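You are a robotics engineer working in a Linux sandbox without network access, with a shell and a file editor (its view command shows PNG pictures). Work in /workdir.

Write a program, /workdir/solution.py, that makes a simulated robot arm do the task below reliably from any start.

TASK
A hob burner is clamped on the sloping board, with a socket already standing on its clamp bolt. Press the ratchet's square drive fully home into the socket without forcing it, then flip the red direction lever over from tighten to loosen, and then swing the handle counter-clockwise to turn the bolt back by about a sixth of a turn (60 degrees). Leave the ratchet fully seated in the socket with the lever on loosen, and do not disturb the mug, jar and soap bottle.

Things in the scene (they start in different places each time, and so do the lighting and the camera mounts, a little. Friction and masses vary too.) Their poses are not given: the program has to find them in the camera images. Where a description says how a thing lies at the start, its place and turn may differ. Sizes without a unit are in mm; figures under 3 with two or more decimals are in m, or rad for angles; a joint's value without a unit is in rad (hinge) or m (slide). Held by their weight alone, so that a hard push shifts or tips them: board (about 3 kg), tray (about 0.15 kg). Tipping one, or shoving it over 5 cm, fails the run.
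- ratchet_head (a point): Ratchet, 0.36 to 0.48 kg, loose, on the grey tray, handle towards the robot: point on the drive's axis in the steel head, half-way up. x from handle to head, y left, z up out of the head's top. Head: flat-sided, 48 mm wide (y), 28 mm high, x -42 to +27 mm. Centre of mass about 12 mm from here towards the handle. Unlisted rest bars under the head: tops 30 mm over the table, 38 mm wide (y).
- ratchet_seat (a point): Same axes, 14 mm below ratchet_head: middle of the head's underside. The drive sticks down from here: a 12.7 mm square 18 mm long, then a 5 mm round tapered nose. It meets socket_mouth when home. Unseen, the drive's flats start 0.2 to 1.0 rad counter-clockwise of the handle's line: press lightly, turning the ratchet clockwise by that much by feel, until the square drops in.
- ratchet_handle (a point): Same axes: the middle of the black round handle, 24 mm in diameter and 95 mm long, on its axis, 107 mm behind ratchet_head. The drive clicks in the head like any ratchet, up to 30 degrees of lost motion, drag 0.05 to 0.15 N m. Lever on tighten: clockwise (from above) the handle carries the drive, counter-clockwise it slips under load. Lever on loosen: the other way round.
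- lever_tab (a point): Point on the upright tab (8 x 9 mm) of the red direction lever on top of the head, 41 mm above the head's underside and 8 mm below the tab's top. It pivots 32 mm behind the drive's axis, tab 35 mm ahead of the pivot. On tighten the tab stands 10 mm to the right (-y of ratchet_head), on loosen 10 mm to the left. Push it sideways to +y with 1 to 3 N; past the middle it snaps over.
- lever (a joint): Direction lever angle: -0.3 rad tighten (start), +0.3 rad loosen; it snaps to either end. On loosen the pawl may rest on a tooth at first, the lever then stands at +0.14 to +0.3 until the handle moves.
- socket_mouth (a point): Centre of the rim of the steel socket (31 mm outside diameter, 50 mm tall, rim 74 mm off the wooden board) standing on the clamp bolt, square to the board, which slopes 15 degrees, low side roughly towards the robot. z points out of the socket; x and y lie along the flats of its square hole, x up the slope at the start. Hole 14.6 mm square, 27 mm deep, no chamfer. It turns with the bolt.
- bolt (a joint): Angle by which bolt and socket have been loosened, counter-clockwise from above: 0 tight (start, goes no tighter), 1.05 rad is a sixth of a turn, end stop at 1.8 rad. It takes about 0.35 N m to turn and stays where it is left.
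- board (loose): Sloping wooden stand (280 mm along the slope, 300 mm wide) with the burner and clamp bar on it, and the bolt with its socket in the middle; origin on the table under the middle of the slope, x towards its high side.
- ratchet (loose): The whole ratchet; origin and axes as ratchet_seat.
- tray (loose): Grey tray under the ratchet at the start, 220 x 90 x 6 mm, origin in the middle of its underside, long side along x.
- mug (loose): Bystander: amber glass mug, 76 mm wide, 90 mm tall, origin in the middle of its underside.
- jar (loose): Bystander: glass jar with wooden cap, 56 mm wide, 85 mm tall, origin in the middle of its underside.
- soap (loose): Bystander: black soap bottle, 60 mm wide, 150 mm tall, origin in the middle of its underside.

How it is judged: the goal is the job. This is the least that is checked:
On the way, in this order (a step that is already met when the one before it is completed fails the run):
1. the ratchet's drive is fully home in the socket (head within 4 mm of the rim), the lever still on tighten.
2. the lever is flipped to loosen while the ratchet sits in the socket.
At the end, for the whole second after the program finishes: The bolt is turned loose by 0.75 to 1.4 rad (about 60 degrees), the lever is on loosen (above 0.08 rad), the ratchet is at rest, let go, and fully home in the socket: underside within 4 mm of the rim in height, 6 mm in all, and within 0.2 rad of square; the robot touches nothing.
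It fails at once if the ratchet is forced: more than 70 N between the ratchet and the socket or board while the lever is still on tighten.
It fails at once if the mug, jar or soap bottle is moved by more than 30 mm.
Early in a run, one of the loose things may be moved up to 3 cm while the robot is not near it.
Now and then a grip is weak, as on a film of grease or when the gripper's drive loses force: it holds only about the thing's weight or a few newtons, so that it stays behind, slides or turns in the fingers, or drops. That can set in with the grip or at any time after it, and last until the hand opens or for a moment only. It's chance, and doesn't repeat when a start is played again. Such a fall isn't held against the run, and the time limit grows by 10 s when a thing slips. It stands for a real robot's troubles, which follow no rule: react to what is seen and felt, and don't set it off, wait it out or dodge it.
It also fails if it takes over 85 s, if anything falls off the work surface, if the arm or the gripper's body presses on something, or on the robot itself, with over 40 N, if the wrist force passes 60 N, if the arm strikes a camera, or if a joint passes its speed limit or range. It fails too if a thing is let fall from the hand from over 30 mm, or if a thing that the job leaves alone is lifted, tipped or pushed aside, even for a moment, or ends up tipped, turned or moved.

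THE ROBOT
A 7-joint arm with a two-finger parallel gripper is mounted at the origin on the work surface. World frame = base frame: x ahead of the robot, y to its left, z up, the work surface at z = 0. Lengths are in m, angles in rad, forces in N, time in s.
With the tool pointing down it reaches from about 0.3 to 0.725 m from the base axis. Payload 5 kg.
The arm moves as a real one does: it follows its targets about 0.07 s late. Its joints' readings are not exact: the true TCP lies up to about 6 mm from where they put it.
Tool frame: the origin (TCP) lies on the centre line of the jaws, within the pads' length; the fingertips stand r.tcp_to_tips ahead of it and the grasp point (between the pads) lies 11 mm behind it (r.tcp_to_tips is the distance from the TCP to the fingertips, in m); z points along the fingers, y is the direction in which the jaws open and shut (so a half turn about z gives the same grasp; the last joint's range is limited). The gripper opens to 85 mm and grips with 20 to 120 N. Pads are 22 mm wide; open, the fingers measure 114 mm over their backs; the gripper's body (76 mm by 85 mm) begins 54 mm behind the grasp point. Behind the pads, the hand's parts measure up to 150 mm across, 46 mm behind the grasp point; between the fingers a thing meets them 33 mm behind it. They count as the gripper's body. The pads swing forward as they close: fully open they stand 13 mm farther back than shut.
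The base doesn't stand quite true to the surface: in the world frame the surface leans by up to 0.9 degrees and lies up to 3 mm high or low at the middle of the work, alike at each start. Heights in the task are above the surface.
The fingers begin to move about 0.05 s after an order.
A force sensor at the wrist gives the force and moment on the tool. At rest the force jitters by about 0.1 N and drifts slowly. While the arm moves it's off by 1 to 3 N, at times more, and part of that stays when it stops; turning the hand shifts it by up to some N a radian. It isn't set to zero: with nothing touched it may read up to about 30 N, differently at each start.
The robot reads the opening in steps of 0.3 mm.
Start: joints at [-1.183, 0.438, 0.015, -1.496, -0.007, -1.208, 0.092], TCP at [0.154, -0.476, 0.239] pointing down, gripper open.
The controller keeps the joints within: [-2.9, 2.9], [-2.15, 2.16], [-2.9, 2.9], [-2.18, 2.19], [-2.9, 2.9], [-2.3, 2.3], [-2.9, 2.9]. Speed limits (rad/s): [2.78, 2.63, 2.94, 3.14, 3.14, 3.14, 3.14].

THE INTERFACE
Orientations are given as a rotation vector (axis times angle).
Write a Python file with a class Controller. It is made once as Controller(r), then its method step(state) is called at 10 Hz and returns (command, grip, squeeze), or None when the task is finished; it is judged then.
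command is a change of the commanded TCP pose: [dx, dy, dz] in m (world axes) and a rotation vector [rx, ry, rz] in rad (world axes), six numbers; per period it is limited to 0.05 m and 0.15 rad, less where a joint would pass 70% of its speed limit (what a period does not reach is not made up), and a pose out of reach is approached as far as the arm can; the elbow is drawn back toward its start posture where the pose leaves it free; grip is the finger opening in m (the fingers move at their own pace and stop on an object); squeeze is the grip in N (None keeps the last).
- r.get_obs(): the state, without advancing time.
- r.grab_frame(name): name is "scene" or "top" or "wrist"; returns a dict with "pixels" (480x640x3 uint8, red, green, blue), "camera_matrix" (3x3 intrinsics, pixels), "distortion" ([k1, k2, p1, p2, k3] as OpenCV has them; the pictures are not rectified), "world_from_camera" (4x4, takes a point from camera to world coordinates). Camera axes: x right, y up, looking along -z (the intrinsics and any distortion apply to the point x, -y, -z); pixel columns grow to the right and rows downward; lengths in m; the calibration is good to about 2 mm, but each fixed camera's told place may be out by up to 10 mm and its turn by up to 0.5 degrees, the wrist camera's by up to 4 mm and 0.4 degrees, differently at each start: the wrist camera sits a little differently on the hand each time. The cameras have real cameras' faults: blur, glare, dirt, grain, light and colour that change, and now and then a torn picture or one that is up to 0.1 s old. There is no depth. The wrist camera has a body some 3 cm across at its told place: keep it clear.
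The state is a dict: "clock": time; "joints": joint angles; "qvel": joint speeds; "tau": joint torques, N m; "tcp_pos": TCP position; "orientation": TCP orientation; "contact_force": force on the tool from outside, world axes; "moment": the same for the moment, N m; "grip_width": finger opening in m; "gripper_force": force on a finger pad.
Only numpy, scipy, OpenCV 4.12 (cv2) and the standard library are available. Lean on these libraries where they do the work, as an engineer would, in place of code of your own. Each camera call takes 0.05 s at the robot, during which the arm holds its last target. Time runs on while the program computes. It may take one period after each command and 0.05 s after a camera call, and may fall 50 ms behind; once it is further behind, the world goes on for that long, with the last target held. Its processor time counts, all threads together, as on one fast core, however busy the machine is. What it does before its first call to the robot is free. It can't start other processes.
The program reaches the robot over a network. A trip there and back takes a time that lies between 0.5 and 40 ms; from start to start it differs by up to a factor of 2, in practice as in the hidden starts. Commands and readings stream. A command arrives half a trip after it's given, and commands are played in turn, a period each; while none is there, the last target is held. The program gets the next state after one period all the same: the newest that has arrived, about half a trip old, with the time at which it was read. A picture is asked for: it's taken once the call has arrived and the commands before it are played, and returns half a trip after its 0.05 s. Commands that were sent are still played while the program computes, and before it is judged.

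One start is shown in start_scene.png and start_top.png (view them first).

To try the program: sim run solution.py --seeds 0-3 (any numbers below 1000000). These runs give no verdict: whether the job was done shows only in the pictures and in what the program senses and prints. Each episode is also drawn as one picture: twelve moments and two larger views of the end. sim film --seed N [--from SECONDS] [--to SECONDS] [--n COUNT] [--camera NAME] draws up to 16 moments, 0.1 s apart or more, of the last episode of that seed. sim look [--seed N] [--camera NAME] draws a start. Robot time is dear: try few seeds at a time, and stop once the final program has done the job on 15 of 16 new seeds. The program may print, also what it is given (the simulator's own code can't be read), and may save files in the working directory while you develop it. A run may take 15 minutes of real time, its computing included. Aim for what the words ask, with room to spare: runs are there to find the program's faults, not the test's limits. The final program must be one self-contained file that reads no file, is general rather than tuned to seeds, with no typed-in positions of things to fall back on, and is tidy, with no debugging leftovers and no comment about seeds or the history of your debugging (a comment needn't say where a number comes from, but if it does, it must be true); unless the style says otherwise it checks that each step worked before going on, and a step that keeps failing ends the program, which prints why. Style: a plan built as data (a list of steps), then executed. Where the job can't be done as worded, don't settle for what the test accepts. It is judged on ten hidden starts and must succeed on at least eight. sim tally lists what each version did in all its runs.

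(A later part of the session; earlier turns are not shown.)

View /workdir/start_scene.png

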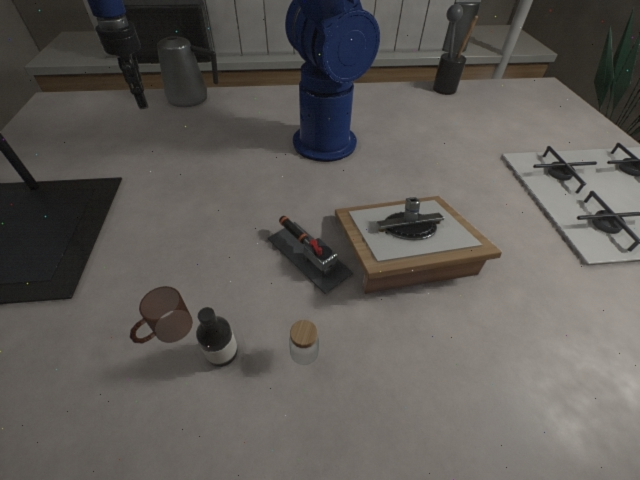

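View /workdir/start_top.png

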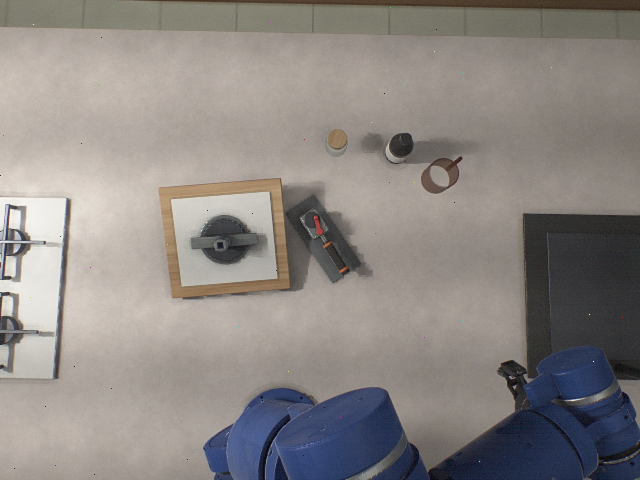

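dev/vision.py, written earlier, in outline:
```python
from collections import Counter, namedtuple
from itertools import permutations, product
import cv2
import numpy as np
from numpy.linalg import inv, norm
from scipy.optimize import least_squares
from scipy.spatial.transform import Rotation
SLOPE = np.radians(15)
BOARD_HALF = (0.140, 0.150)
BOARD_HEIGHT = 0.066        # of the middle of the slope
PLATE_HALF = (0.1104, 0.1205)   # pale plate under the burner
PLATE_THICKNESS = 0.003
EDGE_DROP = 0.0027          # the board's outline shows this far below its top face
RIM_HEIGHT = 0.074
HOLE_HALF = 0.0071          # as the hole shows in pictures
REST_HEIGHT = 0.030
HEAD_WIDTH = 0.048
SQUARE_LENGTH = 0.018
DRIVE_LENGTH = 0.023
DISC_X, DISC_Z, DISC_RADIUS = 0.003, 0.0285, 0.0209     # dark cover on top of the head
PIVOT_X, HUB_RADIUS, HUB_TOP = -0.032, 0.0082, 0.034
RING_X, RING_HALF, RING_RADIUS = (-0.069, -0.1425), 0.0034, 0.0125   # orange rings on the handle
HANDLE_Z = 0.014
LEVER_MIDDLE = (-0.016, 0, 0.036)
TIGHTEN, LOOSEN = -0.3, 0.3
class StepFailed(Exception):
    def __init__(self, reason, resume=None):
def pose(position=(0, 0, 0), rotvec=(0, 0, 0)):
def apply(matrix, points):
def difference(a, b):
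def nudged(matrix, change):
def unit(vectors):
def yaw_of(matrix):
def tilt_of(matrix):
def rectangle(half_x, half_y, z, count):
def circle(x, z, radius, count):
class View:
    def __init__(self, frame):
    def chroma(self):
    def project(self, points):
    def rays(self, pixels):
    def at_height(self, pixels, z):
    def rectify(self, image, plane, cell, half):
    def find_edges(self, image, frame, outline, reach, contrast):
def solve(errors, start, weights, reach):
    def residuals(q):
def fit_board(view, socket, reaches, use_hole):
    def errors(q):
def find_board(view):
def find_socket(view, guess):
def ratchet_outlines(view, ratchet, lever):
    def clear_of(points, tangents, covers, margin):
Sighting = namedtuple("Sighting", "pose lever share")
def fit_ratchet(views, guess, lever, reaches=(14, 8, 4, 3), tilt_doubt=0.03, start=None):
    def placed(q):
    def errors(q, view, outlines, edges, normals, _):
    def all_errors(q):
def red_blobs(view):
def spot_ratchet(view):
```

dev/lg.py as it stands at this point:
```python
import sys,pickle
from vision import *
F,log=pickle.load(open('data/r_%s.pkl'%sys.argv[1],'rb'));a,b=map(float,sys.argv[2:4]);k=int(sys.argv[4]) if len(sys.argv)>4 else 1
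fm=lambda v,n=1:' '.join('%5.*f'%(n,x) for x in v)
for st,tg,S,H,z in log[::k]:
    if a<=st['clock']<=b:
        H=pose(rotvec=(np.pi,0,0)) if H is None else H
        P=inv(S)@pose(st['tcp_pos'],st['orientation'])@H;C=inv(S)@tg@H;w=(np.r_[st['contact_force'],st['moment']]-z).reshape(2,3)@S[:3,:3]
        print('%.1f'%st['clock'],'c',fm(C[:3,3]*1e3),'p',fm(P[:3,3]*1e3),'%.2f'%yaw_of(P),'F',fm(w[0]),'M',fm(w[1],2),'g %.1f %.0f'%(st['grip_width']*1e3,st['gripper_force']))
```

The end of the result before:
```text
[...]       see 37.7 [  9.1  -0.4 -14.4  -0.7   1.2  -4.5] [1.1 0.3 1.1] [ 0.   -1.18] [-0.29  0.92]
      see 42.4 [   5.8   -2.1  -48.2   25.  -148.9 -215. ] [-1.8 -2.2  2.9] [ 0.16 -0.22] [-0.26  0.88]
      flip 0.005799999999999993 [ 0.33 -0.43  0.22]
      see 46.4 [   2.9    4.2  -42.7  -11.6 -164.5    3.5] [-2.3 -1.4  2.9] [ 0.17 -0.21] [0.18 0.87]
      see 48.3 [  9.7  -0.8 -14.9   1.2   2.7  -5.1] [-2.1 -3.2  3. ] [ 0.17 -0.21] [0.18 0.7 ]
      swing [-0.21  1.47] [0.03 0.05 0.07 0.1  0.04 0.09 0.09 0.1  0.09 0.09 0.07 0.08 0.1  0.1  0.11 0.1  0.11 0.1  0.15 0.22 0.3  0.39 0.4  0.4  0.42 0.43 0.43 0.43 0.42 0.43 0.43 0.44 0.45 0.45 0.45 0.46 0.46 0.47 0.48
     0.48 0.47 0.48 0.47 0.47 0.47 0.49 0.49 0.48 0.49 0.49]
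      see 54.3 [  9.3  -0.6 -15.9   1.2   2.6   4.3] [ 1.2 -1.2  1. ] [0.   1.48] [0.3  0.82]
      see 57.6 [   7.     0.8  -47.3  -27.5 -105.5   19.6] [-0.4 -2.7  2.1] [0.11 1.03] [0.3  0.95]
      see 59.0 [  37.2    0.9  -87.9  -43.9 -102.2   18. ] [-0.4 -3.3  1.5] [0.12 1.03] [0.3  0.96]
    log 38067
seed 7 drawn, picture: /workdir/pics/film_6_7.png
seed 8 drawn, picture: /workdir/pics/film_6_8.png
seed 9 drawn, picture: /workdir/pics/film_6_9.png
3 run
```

```bash
cd /workdir; sed -i "s/st\['gripper_force'\]))/st['gripper_force']),fm((st['joints'][[0,1,2,3,5]]*1e3+50)%100) if len(sys.argv)>5 else '',fm(st['tau'][[1,3]]) if len(sys.argv)>5 else '')/" dev/lg.py; python3 dev/lg.py 36131 16.5 21.5 3 | cut -c1-100; python3 dev/lg.py 36131 21.5 25 1 j; python3 dev/lg.py 36131 25 28.7 2; echo; python3 dev/lg.py 38067 18.5 31.5 3; python3 - <<'E'
import sys;sys.path.insert(0,'dev')
import pickle
from vision import *
F,log=pickle.load(open('data/r_36131.pkl','rb'))
for st,tg,*_ in log[:3]+log[26:36]: print(st['clock'],(difference(pose(st['tcp_pos'],st['orientation']),tg)*1e3).round(1))
E
```

```text
16.5 c  -0.0   0.0  23.2 p  -0.2   0.6  25.2 -0.00 F   0.8   0.1   0.2 M -0.01  0.00 -0.00 g 45.7 10
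16.8 c   0.0  -0.0  21.1 p  -0.2   0.8  22.3 0.00 F   0.5   0.1  -0.2 M -0.01 -0.02 -0.01 g 45.7 103
17.1 c  -0.0   0.0  19.0 p   1.0   0.2  20.7 0.00 F   0.4   0.2   0.1 M -0.01  0.00 -0.00 g 45.7 103
17.4 c   0.0   0.0  18.9 p   1.0   1.0  19.2 -0.00 F   0.5  -1.4  10.7 M -0.16 -0.16  0.00 g 45.7 10
17.7 c  -0.0   0.0  19.5 p   0.2   0.3  19.2 -0.09 F  -1.0  -0.8   9.9 M -0.17  0.21  0.00 g 45.7 10
18.0 c   0.0   0.0  19.7 p   1.7   0.9  19.6 -0.17 F  -0.2  -1.3   6.6 M -0.19  0.24 -0.01 g 45.7 10
18.3 c  -0.0   0.0  19.5 p   0.9   0.8  19.7 -0.26 F   0.4  -0.1   4.8 M -0.04 -0.15 -0.01 g 45.7 10
18.6 c  -0.0  -0.0  19.4 p   0.5   0.6  19.6 -0.34 F   0.7  -0.4   4.9 M -0.03 -0.03 -0.01 g 45.7 10
18.9 c  -0.0   0.0  19.5 p   0.4   0.6  19.6 -0.43 F   0.2  -0.0   7.3 M -0.06  0.03 -0.01 g 45.7 10
19.2 c  -0.0   0.0  19.4 p   0.3   0.6  19.6 -0.51 F   0.2  -0.7   5.4 M -0.08  0.07 -0.01 g 45.7 10
19.5 c  -0.0   0.0  19.4 p   0.4   0.6  19.6 -0.60 F  -0.9  -0.1   5.8 M -0.10  0.10 -0.01 g 45.7 10
19.8 c   0.0   0.0  19.4 p   0.4   0.6  19.6 -0.68 F  -0.5   0.1   6.0 M -0.11  0.10 -0.00 g 45.7 10
20.1 c   0.0   0.0  19.4 p   0.3   0.6  19.5 -0.76 F  -0.6  -0.1   6.2 M -0.13  0.13 -0.01 g 45.7 10
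20.4 c  -0.0   0.0  19.3 p   0.3   0.6  19.5 -0.85 F  -0.7  -0.2   5.1 M -0.15  0.17 -0.01 g 45.7 10
20.7 c   0.0   0.0  19.3 p   0.4   0.6  19.5 -0.93 F  -0.7  -0.6   5.9 M -0.18  0.17 -0.00 g 45.7 10
21.0 c   0.0   0.0  18.4 p   0.1   0.1  19.1 -1.00 F   1.0  -1.6   0.4 M -0.39 -0.04 -0.01 g 45.7 10
21.3 c   0.0  -0.0  17.5 p  -0.0   0.2  19.0 -1.03 F   0.4  -3.3   0.5 M -0.79  0.04 -0.01 g 45.7 10
21.5 c  -0.0  -0.4  16.9 p   0.1   0.3  18.2 -1.06 F   0.4  -5.8   1.0 M -1.23  0.05  0.00 g 45.7 103  30.1   0.7  22.3   4.2  30.9 -25.7  19.0
21.6 c   0.0  -0.5  16.6 p   0.2   0.1  18.1 -1.07 F   0.2  -4.0  -0.1 M -0.93  0.05 -0.00 g 45.7 103  28.5   0.7  23.8   4.2  30.9 -25.3  16.5
21.7 c   0.0  -0.7  16.3 p   0.2   0.1  17.8 -1.08 F   0.5  -5.7   0.7 M -1.12  0.05  0.00 g 45.7 103  27.0   0.7  26.0   4.2  30.9 -24.4  12.1
21.8 c   0.0  -0.9  16.0 p   0.3   0.1  17.6 -1.09 F  -0.3  -6.3   1.3 M -1.29  0.19  0.01 g 45.7 103  25.2   0.7  28.3   4.2  31.0 -23.4   9.6
21.9 c   0.0  -1.0  15.7 p   0.8  -0.0  17.4 -1.10 F  -0.9  -5.5   0.6 M -1.20  0.35  0.01 g 45.7 103  23.6   0.7  29.8   4.2  32.4 -22.5   8.6
22.0 c   0.0  -1.1  15.4 p   0.9  -0.1  17.2 -1.12 F  -2.1  -5.0   1.7 M -1.14  0.56  0.01 g 45.7 103  22.3   0.7  31.1   4.2  32.7 -21.3   7.6
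22.1 c  -0.0  -1.3  15.1 p   0.9  -0.2  17.1 -1.13 F  -2.8  -5.6   1.3 M -1.17  0.77  0.00 g 45.7 103  21.1   0.7  32.5   4.2  32.9 -19.8   6.7
22.2 c  -0.0  -1.4  14.9 p   0.9  -0.3  16.9 -1.14 F  -3.1  -4.4   2.0 M -1.11  0.77  0.01 g 45.7 103  20.0   0.7  33.9   4.0  33.3 -18.5   7.8
22.3 c  -0.0  -1.5  13.9 p   0.8  -0.5  16.5 -1.15 F  -2.1  -4.3   1.5 M -0.86  0.60  0.00 g 45.7 103  18.6   0.7  35.6   2.8  34.6 -26.5   7.8
22.4 c  -0.0  -1.6  12.9 p   0.8  -0.5  15.7 -1.15 F  -1.7  -4.9   1.8 M -0.97  0.68  0.00 g 45.7 103  16.0   0.7  39.5   0.9  36.9 -25.7   7.3
22.5 c  -0.0  -1.7  11.9 p   0.6  -0.5  14.6 -1.15 F  -1.5  -4.9   1.8 M -1.01  0.49  0.01 g 45.7 103  12.6   0.7  44.3  98.4  39.9 -22.1   8.5
22.6 c  -0.0  -1.8  10.9 p   0.7  -0.6  13.8 -1.15 F  -2.4  -4.1   1.8 M -0.88  0.65  0.01 g 45.7 103   9.3   0.7  48.3  96.6  42.3 -18.8   8.0
22.7 c  -0.1  -1.9  10.0 p   0.7  -0.7  13.0 -1.15 F  -2.7  -3.8   1.6 M -0.81  0.75  0.01 g 45.7 103   6.4   0.7  52.1  94.8  44.7 -15.0   8.4
22.8 c  -0.1  -1.9   9.8 p   0.7  -0.7  12.2 -1.15 F  -3.3  -3.6   2.3 M -0.82  0.84 -0.00 g 45.7 103   3.7   0.7  55.8  93.0  47.0 -11.4   8.6
22.9 c  -0.1  -2.0   8.8 p   0.6  -0.7  11.3 -1.15 F  -2.3  -3.1   1.4 M -0.72  0.65  0.00 g 45.7 103   1.1   1.2  59.3  91.5  49.2 -24.1   8.4
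23.0 c  -0.1  -2.0   7.8 p   0.6  -0.8  10.5 -1.15 F  -3.5  -3.0   1.3 M -0.64  0.83  0.01 g 45.7 103  98.9   1.4  62.5  89.6  51.8 -18.0   7.5
23.1 c  -0.2  -2.0   6.8 p   0.6  -0.9   9.3 -1.15 F  -2.6  -2.2   1.7 M -0.48  0.65  0.01 g 45.7 103  96.4   2.0  66.0  87.0  55.9 -18.4   8.1
23.2 c  -0.2  -2.0   5.8 p   0.5  -0.9   8.0 -1.15 F  -1.6  -1.0   1.8 M -0.34  0.52  0.02 g 45.7 103  93.8   3.0  69.4  84.9  59.5 -19.9   7.6
23.3 c  -0.2  -2.0   4.8 p   0.5  -0.9   6.8 -1.15 F  -1.8  -1.0   0.8 M -0.19  0.47  0.02 g 45.7 103  91.5   4.1  72.5  83.3  62.4 -20.3   7.0
23.4 c  -0.2  -2.0   3.8 p   0.5  -1.0   5.8 -1.15 F  -1.6  -0.3   1.5 M -0.06  0.43  0.02 g 45.7 103  89.3   5.0  75.5  81.7  65.1 -19.9   6.8
23.5 c  -0.2  -2.0   2.8 p   0.5  -1.0   4.8 -1.15 F  -1.3   0.3   1.4 M  0.04  0.40  0.03 g 45.7 103  87.2   5.9  78.3  80.3  67.7 -19.4   6.5
23.6 c  -0.2  -2.0   1.8 p   0.4  -1.0   3.8 -1.15 F  -1.0   0.8   1.8 M  0.15  0.37  0.04 g 45.7 103  85.1   6.8  81.0  78.9  70.2 -19.3   6.3
23.7 c  -0.2  -2.0   1.7 p   0.4  -1.0   2.7 -1.15 F  -1.1   1.1   2.3 M  0.25  0.34  0.04 g 45.7 103  83.2   7.8  83.6  77.6  72.7 -19.3   6.1
23.8 c  -0.2  -1.9   2.1 p   0.4  -1.0   2.0 -1.15 F  -2.8   3.6  16.5 M  0.65  0.46  0.06 g 45.7 105  81.4   8.5  86.1  76.7  74.4 -22.5   4.9
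23.9 c  -0.4  -1.8   3.3 p   0.5  -1.0   1.8 -1.15 F  -7.6   5.0  35.3 M  1.04  1.19  0.01 g 46.0 107  79.9   8.4  88.5  76.4  74.3 -41.0   1.4
24.0 c  -0.6  -1.7   6.8 p   1.1  -1.0   1.7 -1.12 F  -5.1   3.6  58.2 M  0.79  0.52 -0.08 g 46.0 110  77.8   8.2  92.2  75.9  74.4 -69.3  -3.6
24.2 c  -0.6  -1.7   7.7 p   1.2  -1.1   1.9 -1.11 F  -0.4   2.0  29.1 M  0.48 -0.10 -0.03 g 46.0 107  76.1   6.9  95.1  74.7  74.5 -92.8  -1.8
24.3 c  -0.3  -1.7   7.4 p   0.7  -1.3   2.7 -1.11 F   7.8   4.0  -1.5 M  0.89 -1.35  0.11 g 45.7 103  75.6   3.7  96.6  71.7  74.7 -107.6   1.1
24.4 c  -0.1  -1.7   7.1 p   0.6  -1.1   3.6 -1.07 F   5.4  -0.5  -0.5 M  0.08 -1.02  0.05 g 45.7 103  70.4  98.5   5.6  67.0  74.6 -93.7   2.0
24.5 c   0.1  -1.7   6.8 p   0.3  -1.0   3.6 -1.02 F   6.7   1.3   1.4 M  0.21 -1.44  0.07 g 45.7 103  61.0  93.8  18.9  61.6  74.7 -93.9   1.1
24.6 c   0.4  -1.7   6.5 p   0.1  -1.1   3.3 -0.97 F   9.0   1.8   0.6 M  0.32 -1.92  0.09 g 45.7 103  51.1  89.7  32.4  56.3  74.8 -93.9  -0.0
24.7 c   0.6  -1.7   6.2 p   0.1  -1.3   3.0 -0.93 F   7.3   0.8   1.3 M  0.21 -1.58  0.02 g 45.7 103  41.8  85.8  44.9  50.9  76.0 -93.4   0.9
24.8 c   0.9  -1.7   5.9 p   0.3  -1.4   2.7 -0.88 F   7.7   1.2   1.4 M  0.24 -1.60 -0.00 g 45.7 103  32.7  82.3  56.9  45.6  77.9 -94.1   0.9
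24.9 c   1.1  -1.7   5.8 p   0.5  -1.3   2.3 -0.83 F   7.1   1.8   2.1 M  0.44 -1.53 -0.01 g 45.7 103  24.0  79.0  68.7  40.7  79.8 -93.4   0.6
25.0 c   1.4  -1.7   5.7 p   0.8  -1.0   2.1 -0.78 F   7.2   2.7   3.4 M  0.52 -1.48 -0.02 g 45.7 103  15.5  75.7  80.1  35.9  81.4 -93.7   0.5
25.1 c   1.5  -1.7   5.6 p   0.9  -1.0   2.0 -0.73 F   5.8   2.7   5.4 M  0.64 -1.26 -0.04 g 45.7 104  
25.3 c   1.8  -1.6   5.7 p   1.1  -0.9   2.0 -0.63 F   5.0   2.9   7.2 M  0.69 -1.07 -0.05 g 45.7 104  
25.5 c   2.1  -1.5   5.6 p   1.2  -0.7   1.9 -0.53 F   5.4   2.9   4.5 M  0.71 -1.08 -0.13 g 45.7 104  
25.7 c   2.3  -1.5   5.8 p   1.3  -0.7   1.9 -0.43 F   4.5   3.3   7.7 M  0.77 -0.81 -0.08 g 45.7 104  
25.9 c   2.4  -1.4   5.7 p   1.3  -0.6   1.9 -0.33 F   3.5   3.5   4.1 M  0.70 -0.82 -0.07 g 45.7 104  
26.1 c   2.5  -1.3   5.7 p   1.4  -0.5   1.8 -0.23 F   3.2   2.8   7.0 M  0.72 -0.71 -0.04 g 45.7 104  
26.3 c   2.5  -1.3   5.7 p   1.4  -0.4   1.8 -0.13 F   1.9   2.8   6.0 M  0.71 -0.69 -0.05 g 45.7 104  
26.5 c   2.6  -1.2   5.6 p   1.4  -0.3   1.8 -0.04 F   4.1   2.0   3.6 M  0.48 -0.82 -0.06 g 45.7 104  
26.7 c  -6.4  -0.6  18.5 p  -7.2   0.5  16.0 -0.01 F  -1.9  -1.6  -4.9 M -0.33  0.53 -0.12 g 45.7 103  
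26.9 c  -6.4  -0.6  18.5 p  -8.0  -0.2  16.8 -0.00 F   2.5   2.9  -1.6 M  0.66 -0.44 -0.06 g 47.9 8  
27.1 c  -6.4  -0.6  18.5 p  -7.2  -1.1  18.5 -0.00 F   1.0  -0.2   4.1 M -0.01 -0.18 -0.00 g 57.5 0  
27.3 c  -6.4  -0.6  19.7 p  -4.8   0.3  20.3 -0.00 F   1.3   0.0   3.6 M -0.01 -0.17 -0.01 g 64.0 0  
27.5 c  -6.5  -0.6  28.7 p  -4.4   0.4  21.7 -0.00 F   0.9   0.1   4.0 M -0.01 -0.18  0.00 g 64.0 0  
27.7 c  -6.5  -0.6  41.3 p  -7.9  -0.3  27.1 -0.00 F   1.4  -0.4   3.1 M -0.00 -0.17  0.00 g 64.0 0  
27.9 c  -6.5  -0.7  50.2 p  -5.7   0.1  43.2 -0.00 F   1.6  -0.4   4.0 M -0.00 -0.19 -0.01 g 64.0 0  
28.1 c  -6.5  -0.7  51.5 p  -5.3   0.2  51.8 -0.00 F   0.7  -0.1   4.0 M -0.01 -0.18 -0.01 g 64.0 0  
28.3 c  -6.5  -0.7  51.5 p  -5.5   0.0  52.8 -0.00 F   1.6   0.4   3.8 M -0.01 -0.18 -0.01 g 64.0 0  
28.5 c  -6.5  -0.7  51.5 p  -5.0   0.1  53.7 -0.00 F   1.0  -0.0   4.1 M -0.01 -0.18 -0.01 g 64.0 0  
28.7 c  -6.5  -0.7  51.5 p  -5.0   0.1  53.7 -0.00 F  -0.1   0.0  -0.4 M  0.00 -0.01 -0.00 g 64.0 0  

18.7 c   0.0   0.0  18.2 p  -0.5  -1.0  17.9 -0.03 F   1.5   3.3  22.5 M  0.77 -0.33  0.05 g 45.7 105  
19.0 c   0.1   0.3  19.8 p  -0.9  -1.4  18.3 -0.11 F   1.0   3.8  15.0 M  0.72 -0.36  0.04 g 45.7 104  
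19.3 c   0.1   0.3  20.2 p  -0.4  -1.2  18.7 -0.20 F  -0.3   1.2   5.0 M  0.28  0.07  0.03 g 45.7 104  
19.6 c   0.1   0.3  19.3 p  -0.6  -1.2  19.8 -0.27 F  -0.0  -0.5   0.3 M -0.01  0.01  0.01 g 45.7 103  
19.9 c   0.1   0.3  18.4 p  -0.4  -0.8  19.5 -0.30 F   0.3  -0.3   0.2 M -0.02  0.01  0.01 g 45.7 103  
20.2 c   0.1   0.3  17.6 p  -0.5  -0.7  18.8 -0.34 F   1.4  -0.1   2.3 M -0.03 -0.16  0.01 g 45.7 103  
20.5 c   0.1   0.3  17.5 p  -0.1  -0.9  18.6 -0.41 F   0.9   0.4   6.5 M  0.08 -0.01  0.03 g 45.7 103  
20.8 c   0.1   0.3  17.7 p  -0.1  -0.8  18.5 -0.49 F   1.0  -0.2   6.3 M -0.14 -0.21  0.02 g 45.7 103  
21.1 c   0.1   0.3  17.8 p  -0.3  -0.8  18.5 -0.58 F   1.5  -0.6   7.0 M -0.17 -0.24  0.02 g 45.7 103  
21.4 c   0.1   0.3  17.8 p  -0.4  -0.8  18.5 -0.66 F   1.1  -1.2   6.9 M -0.19 -0.26  0.02 g 45.7 103  
21.7 c   0.1   0.3  17.8 p  -0.5  -0.7  18.5 -0.75 F   1.3  -0.9   5.3 M -0.18 -0.27  0.03 g 45.7 103  
22.0 c   0.1   0.3  17.8 p  -0.5  -0.7  18.5 -0.83 F   1.5  -0.7   6.1 M -0.16 -0.25  0.02 g 45.7 103  
22.3 c   0.1   0.3  17.7 p  -0.4  -0.6  18.5 -0.91 F   0.8  -0.3   5.2 M -0.08 -0.25  0.02 g 45.7 103  
22.6 c   0.1   0.3  17.6 p  -0.4  -0.6  18.4 -1.00 F   2.3   0.2   5.3 M  0.07 -0.25  0.03 g 45.7 103  
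22.9 c   0.1   0.3  17.7 p  -0.4  -0.7  18.5 -1.08 F   1.1   0.6   8.2 M  0.07 -0.12  0.00 g 45.7 104  
23.2 c   0.1   0.3  18.0 p  -0.4  -1.0  18.6 -1.17 F   0.2  -0.9   7.8 M -0.20 -0.15  0.01 g 45.7 104  
23.5 c   0.1   0.3  18.1 p  -0.5  -0.8  18.7 -1.25 F   1.5  -1.4   7.4 M -0.27 -0.15  0.00 g 45.7 104  
23.8 c   1.3   1.5  18.1 p  -0.5  -0.7  18.8 -1.33 F   1.4  -0.8   5.6 M -0.24 -0.13  0.00 g 45.7 103  
24.1 c   1.2   1.5  18.4 p   1.2   0.8  17.8 -1.30 F  -4.1  -3.4  15.5 M -0.77  1.08 -0.04 g 45.7 105  
24.4 c   1.3   1.4  20.1 p   0.7   1.3  17.6 -1.24 F  -3.4  -1.8  16.3 M -0.30  0.92 -0.02 g 45.7 105  
24.7 c   1.3   1.4  21.1 p   0.5   1.4  18.3 -1.24 F  -1.9  -2.4  11.3 M -0.44  0.56 -0.01 g 45.7 104  
25.0 c   1.3   1.4  20.3 p  -0.2   1.5  19.2 -1.26 F   0.6  -1.3   0.7 M -0.20  0.05 -0.01 g 45.7 103  
25.3 c   1.3   1.4  17.3 p  -1.2   0.3  20.0 -1.26 F  -0.2  -0.1   0.7 M -0.02  0.07 -0.00 g 45.7 103  
25.6 c   1.3   1.4  15.9 p   1.0   0.5  18.6 -1.26 F  -0.7  -0.5   5.0 M  0.02  0.29 -0.01 g 45.7 103  
25.9 c   1.3   1.4  16.6 p   1.2   0.3  17.3 -1.25 F   0.6   0.7  12.6 M  0.16  0.05  0.00 g 45.7 104  
26.2 c   1.6   1.4  15.5 p   0.7   0.2  15.7 -1.23 F   4.5  -3.1  -2.5 M -0.60 -0.85  0.06 g 45.7 103  
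26.5 c   1.7   1.3  13.4 p   1.0   0.2  15.8 -1.23 F  -0.0  -3.4   3.3 M -0.69  0.12  0.04 g 45.7 104  
26.8 c   1.7   1.2  13.0 p   1.1   0.1  14.9 -1.24 F  -1.9  -3.3   3.1 M -0.62  0.48  0.02 g 45.7 104  
27.1 c   1.7   1.1  12.7 p   1.2   0.1  14.3 -1.24 F  -2.7  -3.3   3.5 M -0.65  0.74  0.03 g 45.7 104  
27.4 c   1.6   1.0  12.4 p   1.2   0.1  13.7 -1.24 F  -3.2  -3.2   3.9 M -0.61  0.80  0.03 g 45.7 104  
27.7 c   1.6   1.0  12.2 p   1.1   0.1  12.8 -1.23 F  -1.3  -2.9   3.7 M -0.62  0.45  0.04 g 45.7 104  
28.0 c   1.6   1.0  11.9 p   1.0   0.0  12.4 -1.23 F  -0.7  -2.4   4.0 M -0.42  0.25  0.06 g 45.7 104  
28.3 c   1.6   1.0  11.7 p   1.0  -0.0  11.9 -1.22 F   0.6  -1.7   3.4 M -0.23 -0.00  0.06 g 45.7 104  
28.6 c   1.6   1.0  11.4 p   0.8   0.0  11.2 -1.22 F   2.9  -1.3   3.8 M -0.22 -0.47  0.08 g 45.7 104  
28.9 c   1.8   0.9   9.3 p   0.7   0.1  11.5 -1.21 F   4.8  -2.9  -2.6 M -0.52 -0.94  0.08 g 45.7 103  
29.2 c   1.6   0.9   8.3 p   1.3  -0.1  11.3 -1.21 F  -5.2  -0.7   3.0 M -0.08  1.33  0.03 g 45.7 104  
29.5 c   1.4   0.9   8.1 p   1.2  -0.1  10.8 -1.21 F  -3.8  -1.0   3.8 M -0.16  0.98  0.03 g 45.7 104  
29.8 c   1.2   0.9   7.9 p   1.1  -0.1  10.5 -1.21 F  -3.7  -0.6   4.6 M -0.06  0.93  0.05 g 45.7 104  
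30.1 c   1.2   0.9   7.6 p   1.1  -0.0   9.3 -1.20 F  -2.2  -1.1   3.1 M -0.18  0.64  0.03 g 45.7 104  
30.4 c   1.1   0.9   7.2 p   1.1  -0.0   9.3 -1.20 F  -3.6  -1.5   2.8 M -0.26  0.95  0.02 g 45.7 104  
30.7 c   0.8   0.9   6.9 p   1.1   0.0   9.1 -1.19 F  -3.4  -2.1   3.2 M -0.34  0.86  0.03 g 45.7 104  
31.0 c   0.8   0.9   6.6 p   1.0  -0.1   8.4 -1.19 F  -1.5  -0.0   3.3 M  0.02  0.50  0.04 g 45.7 104  
31.4 c   0.8   0.9   6.3 p   0.8  -0.1   7.3 -1.20 F   1.2   0.2   3.7 M  0.04 -0.13  0.07 g 45.7 104  
0.0583 [ 0. -0.  0. -0. -0.  0.]
0.225 [-1.6 -0.4  0.1  0.1  0.8 -1.1]
0.325 [-6.3 -1.5  0.6  0.5  3.  -4.2]
2.725 [ -4.4 -21.8   5.5  11.1   6.6  -3.2]
2.825 [ -4.9 -15.9   6.2  11.4   2.3   0.4]
2.925 [ -5.7 -11.    5.7  10.2  -0.3   4. ]
3.025 [-6.3 -8.9  4.   6.1 -1.4  4.5]
3.125 [-7.  -9.   2.   2.  -0.6  2.7]
3.225 [ -7.6 -10.6   0.5  -1.9   1.    1. ]
3.325 [ -8.1 -12.7  -0.2  -5.2   2.2  -0.7]
3.425 [ -8.4 -12.9  -0.5  -4.3   3.1  -1.5]
3.525 [ -7.2 -12.1   0.5  -2.8   0.8  -1.3]
3.625 [ 0.   0.3  0.   2.1 -0.  -8.1]
```

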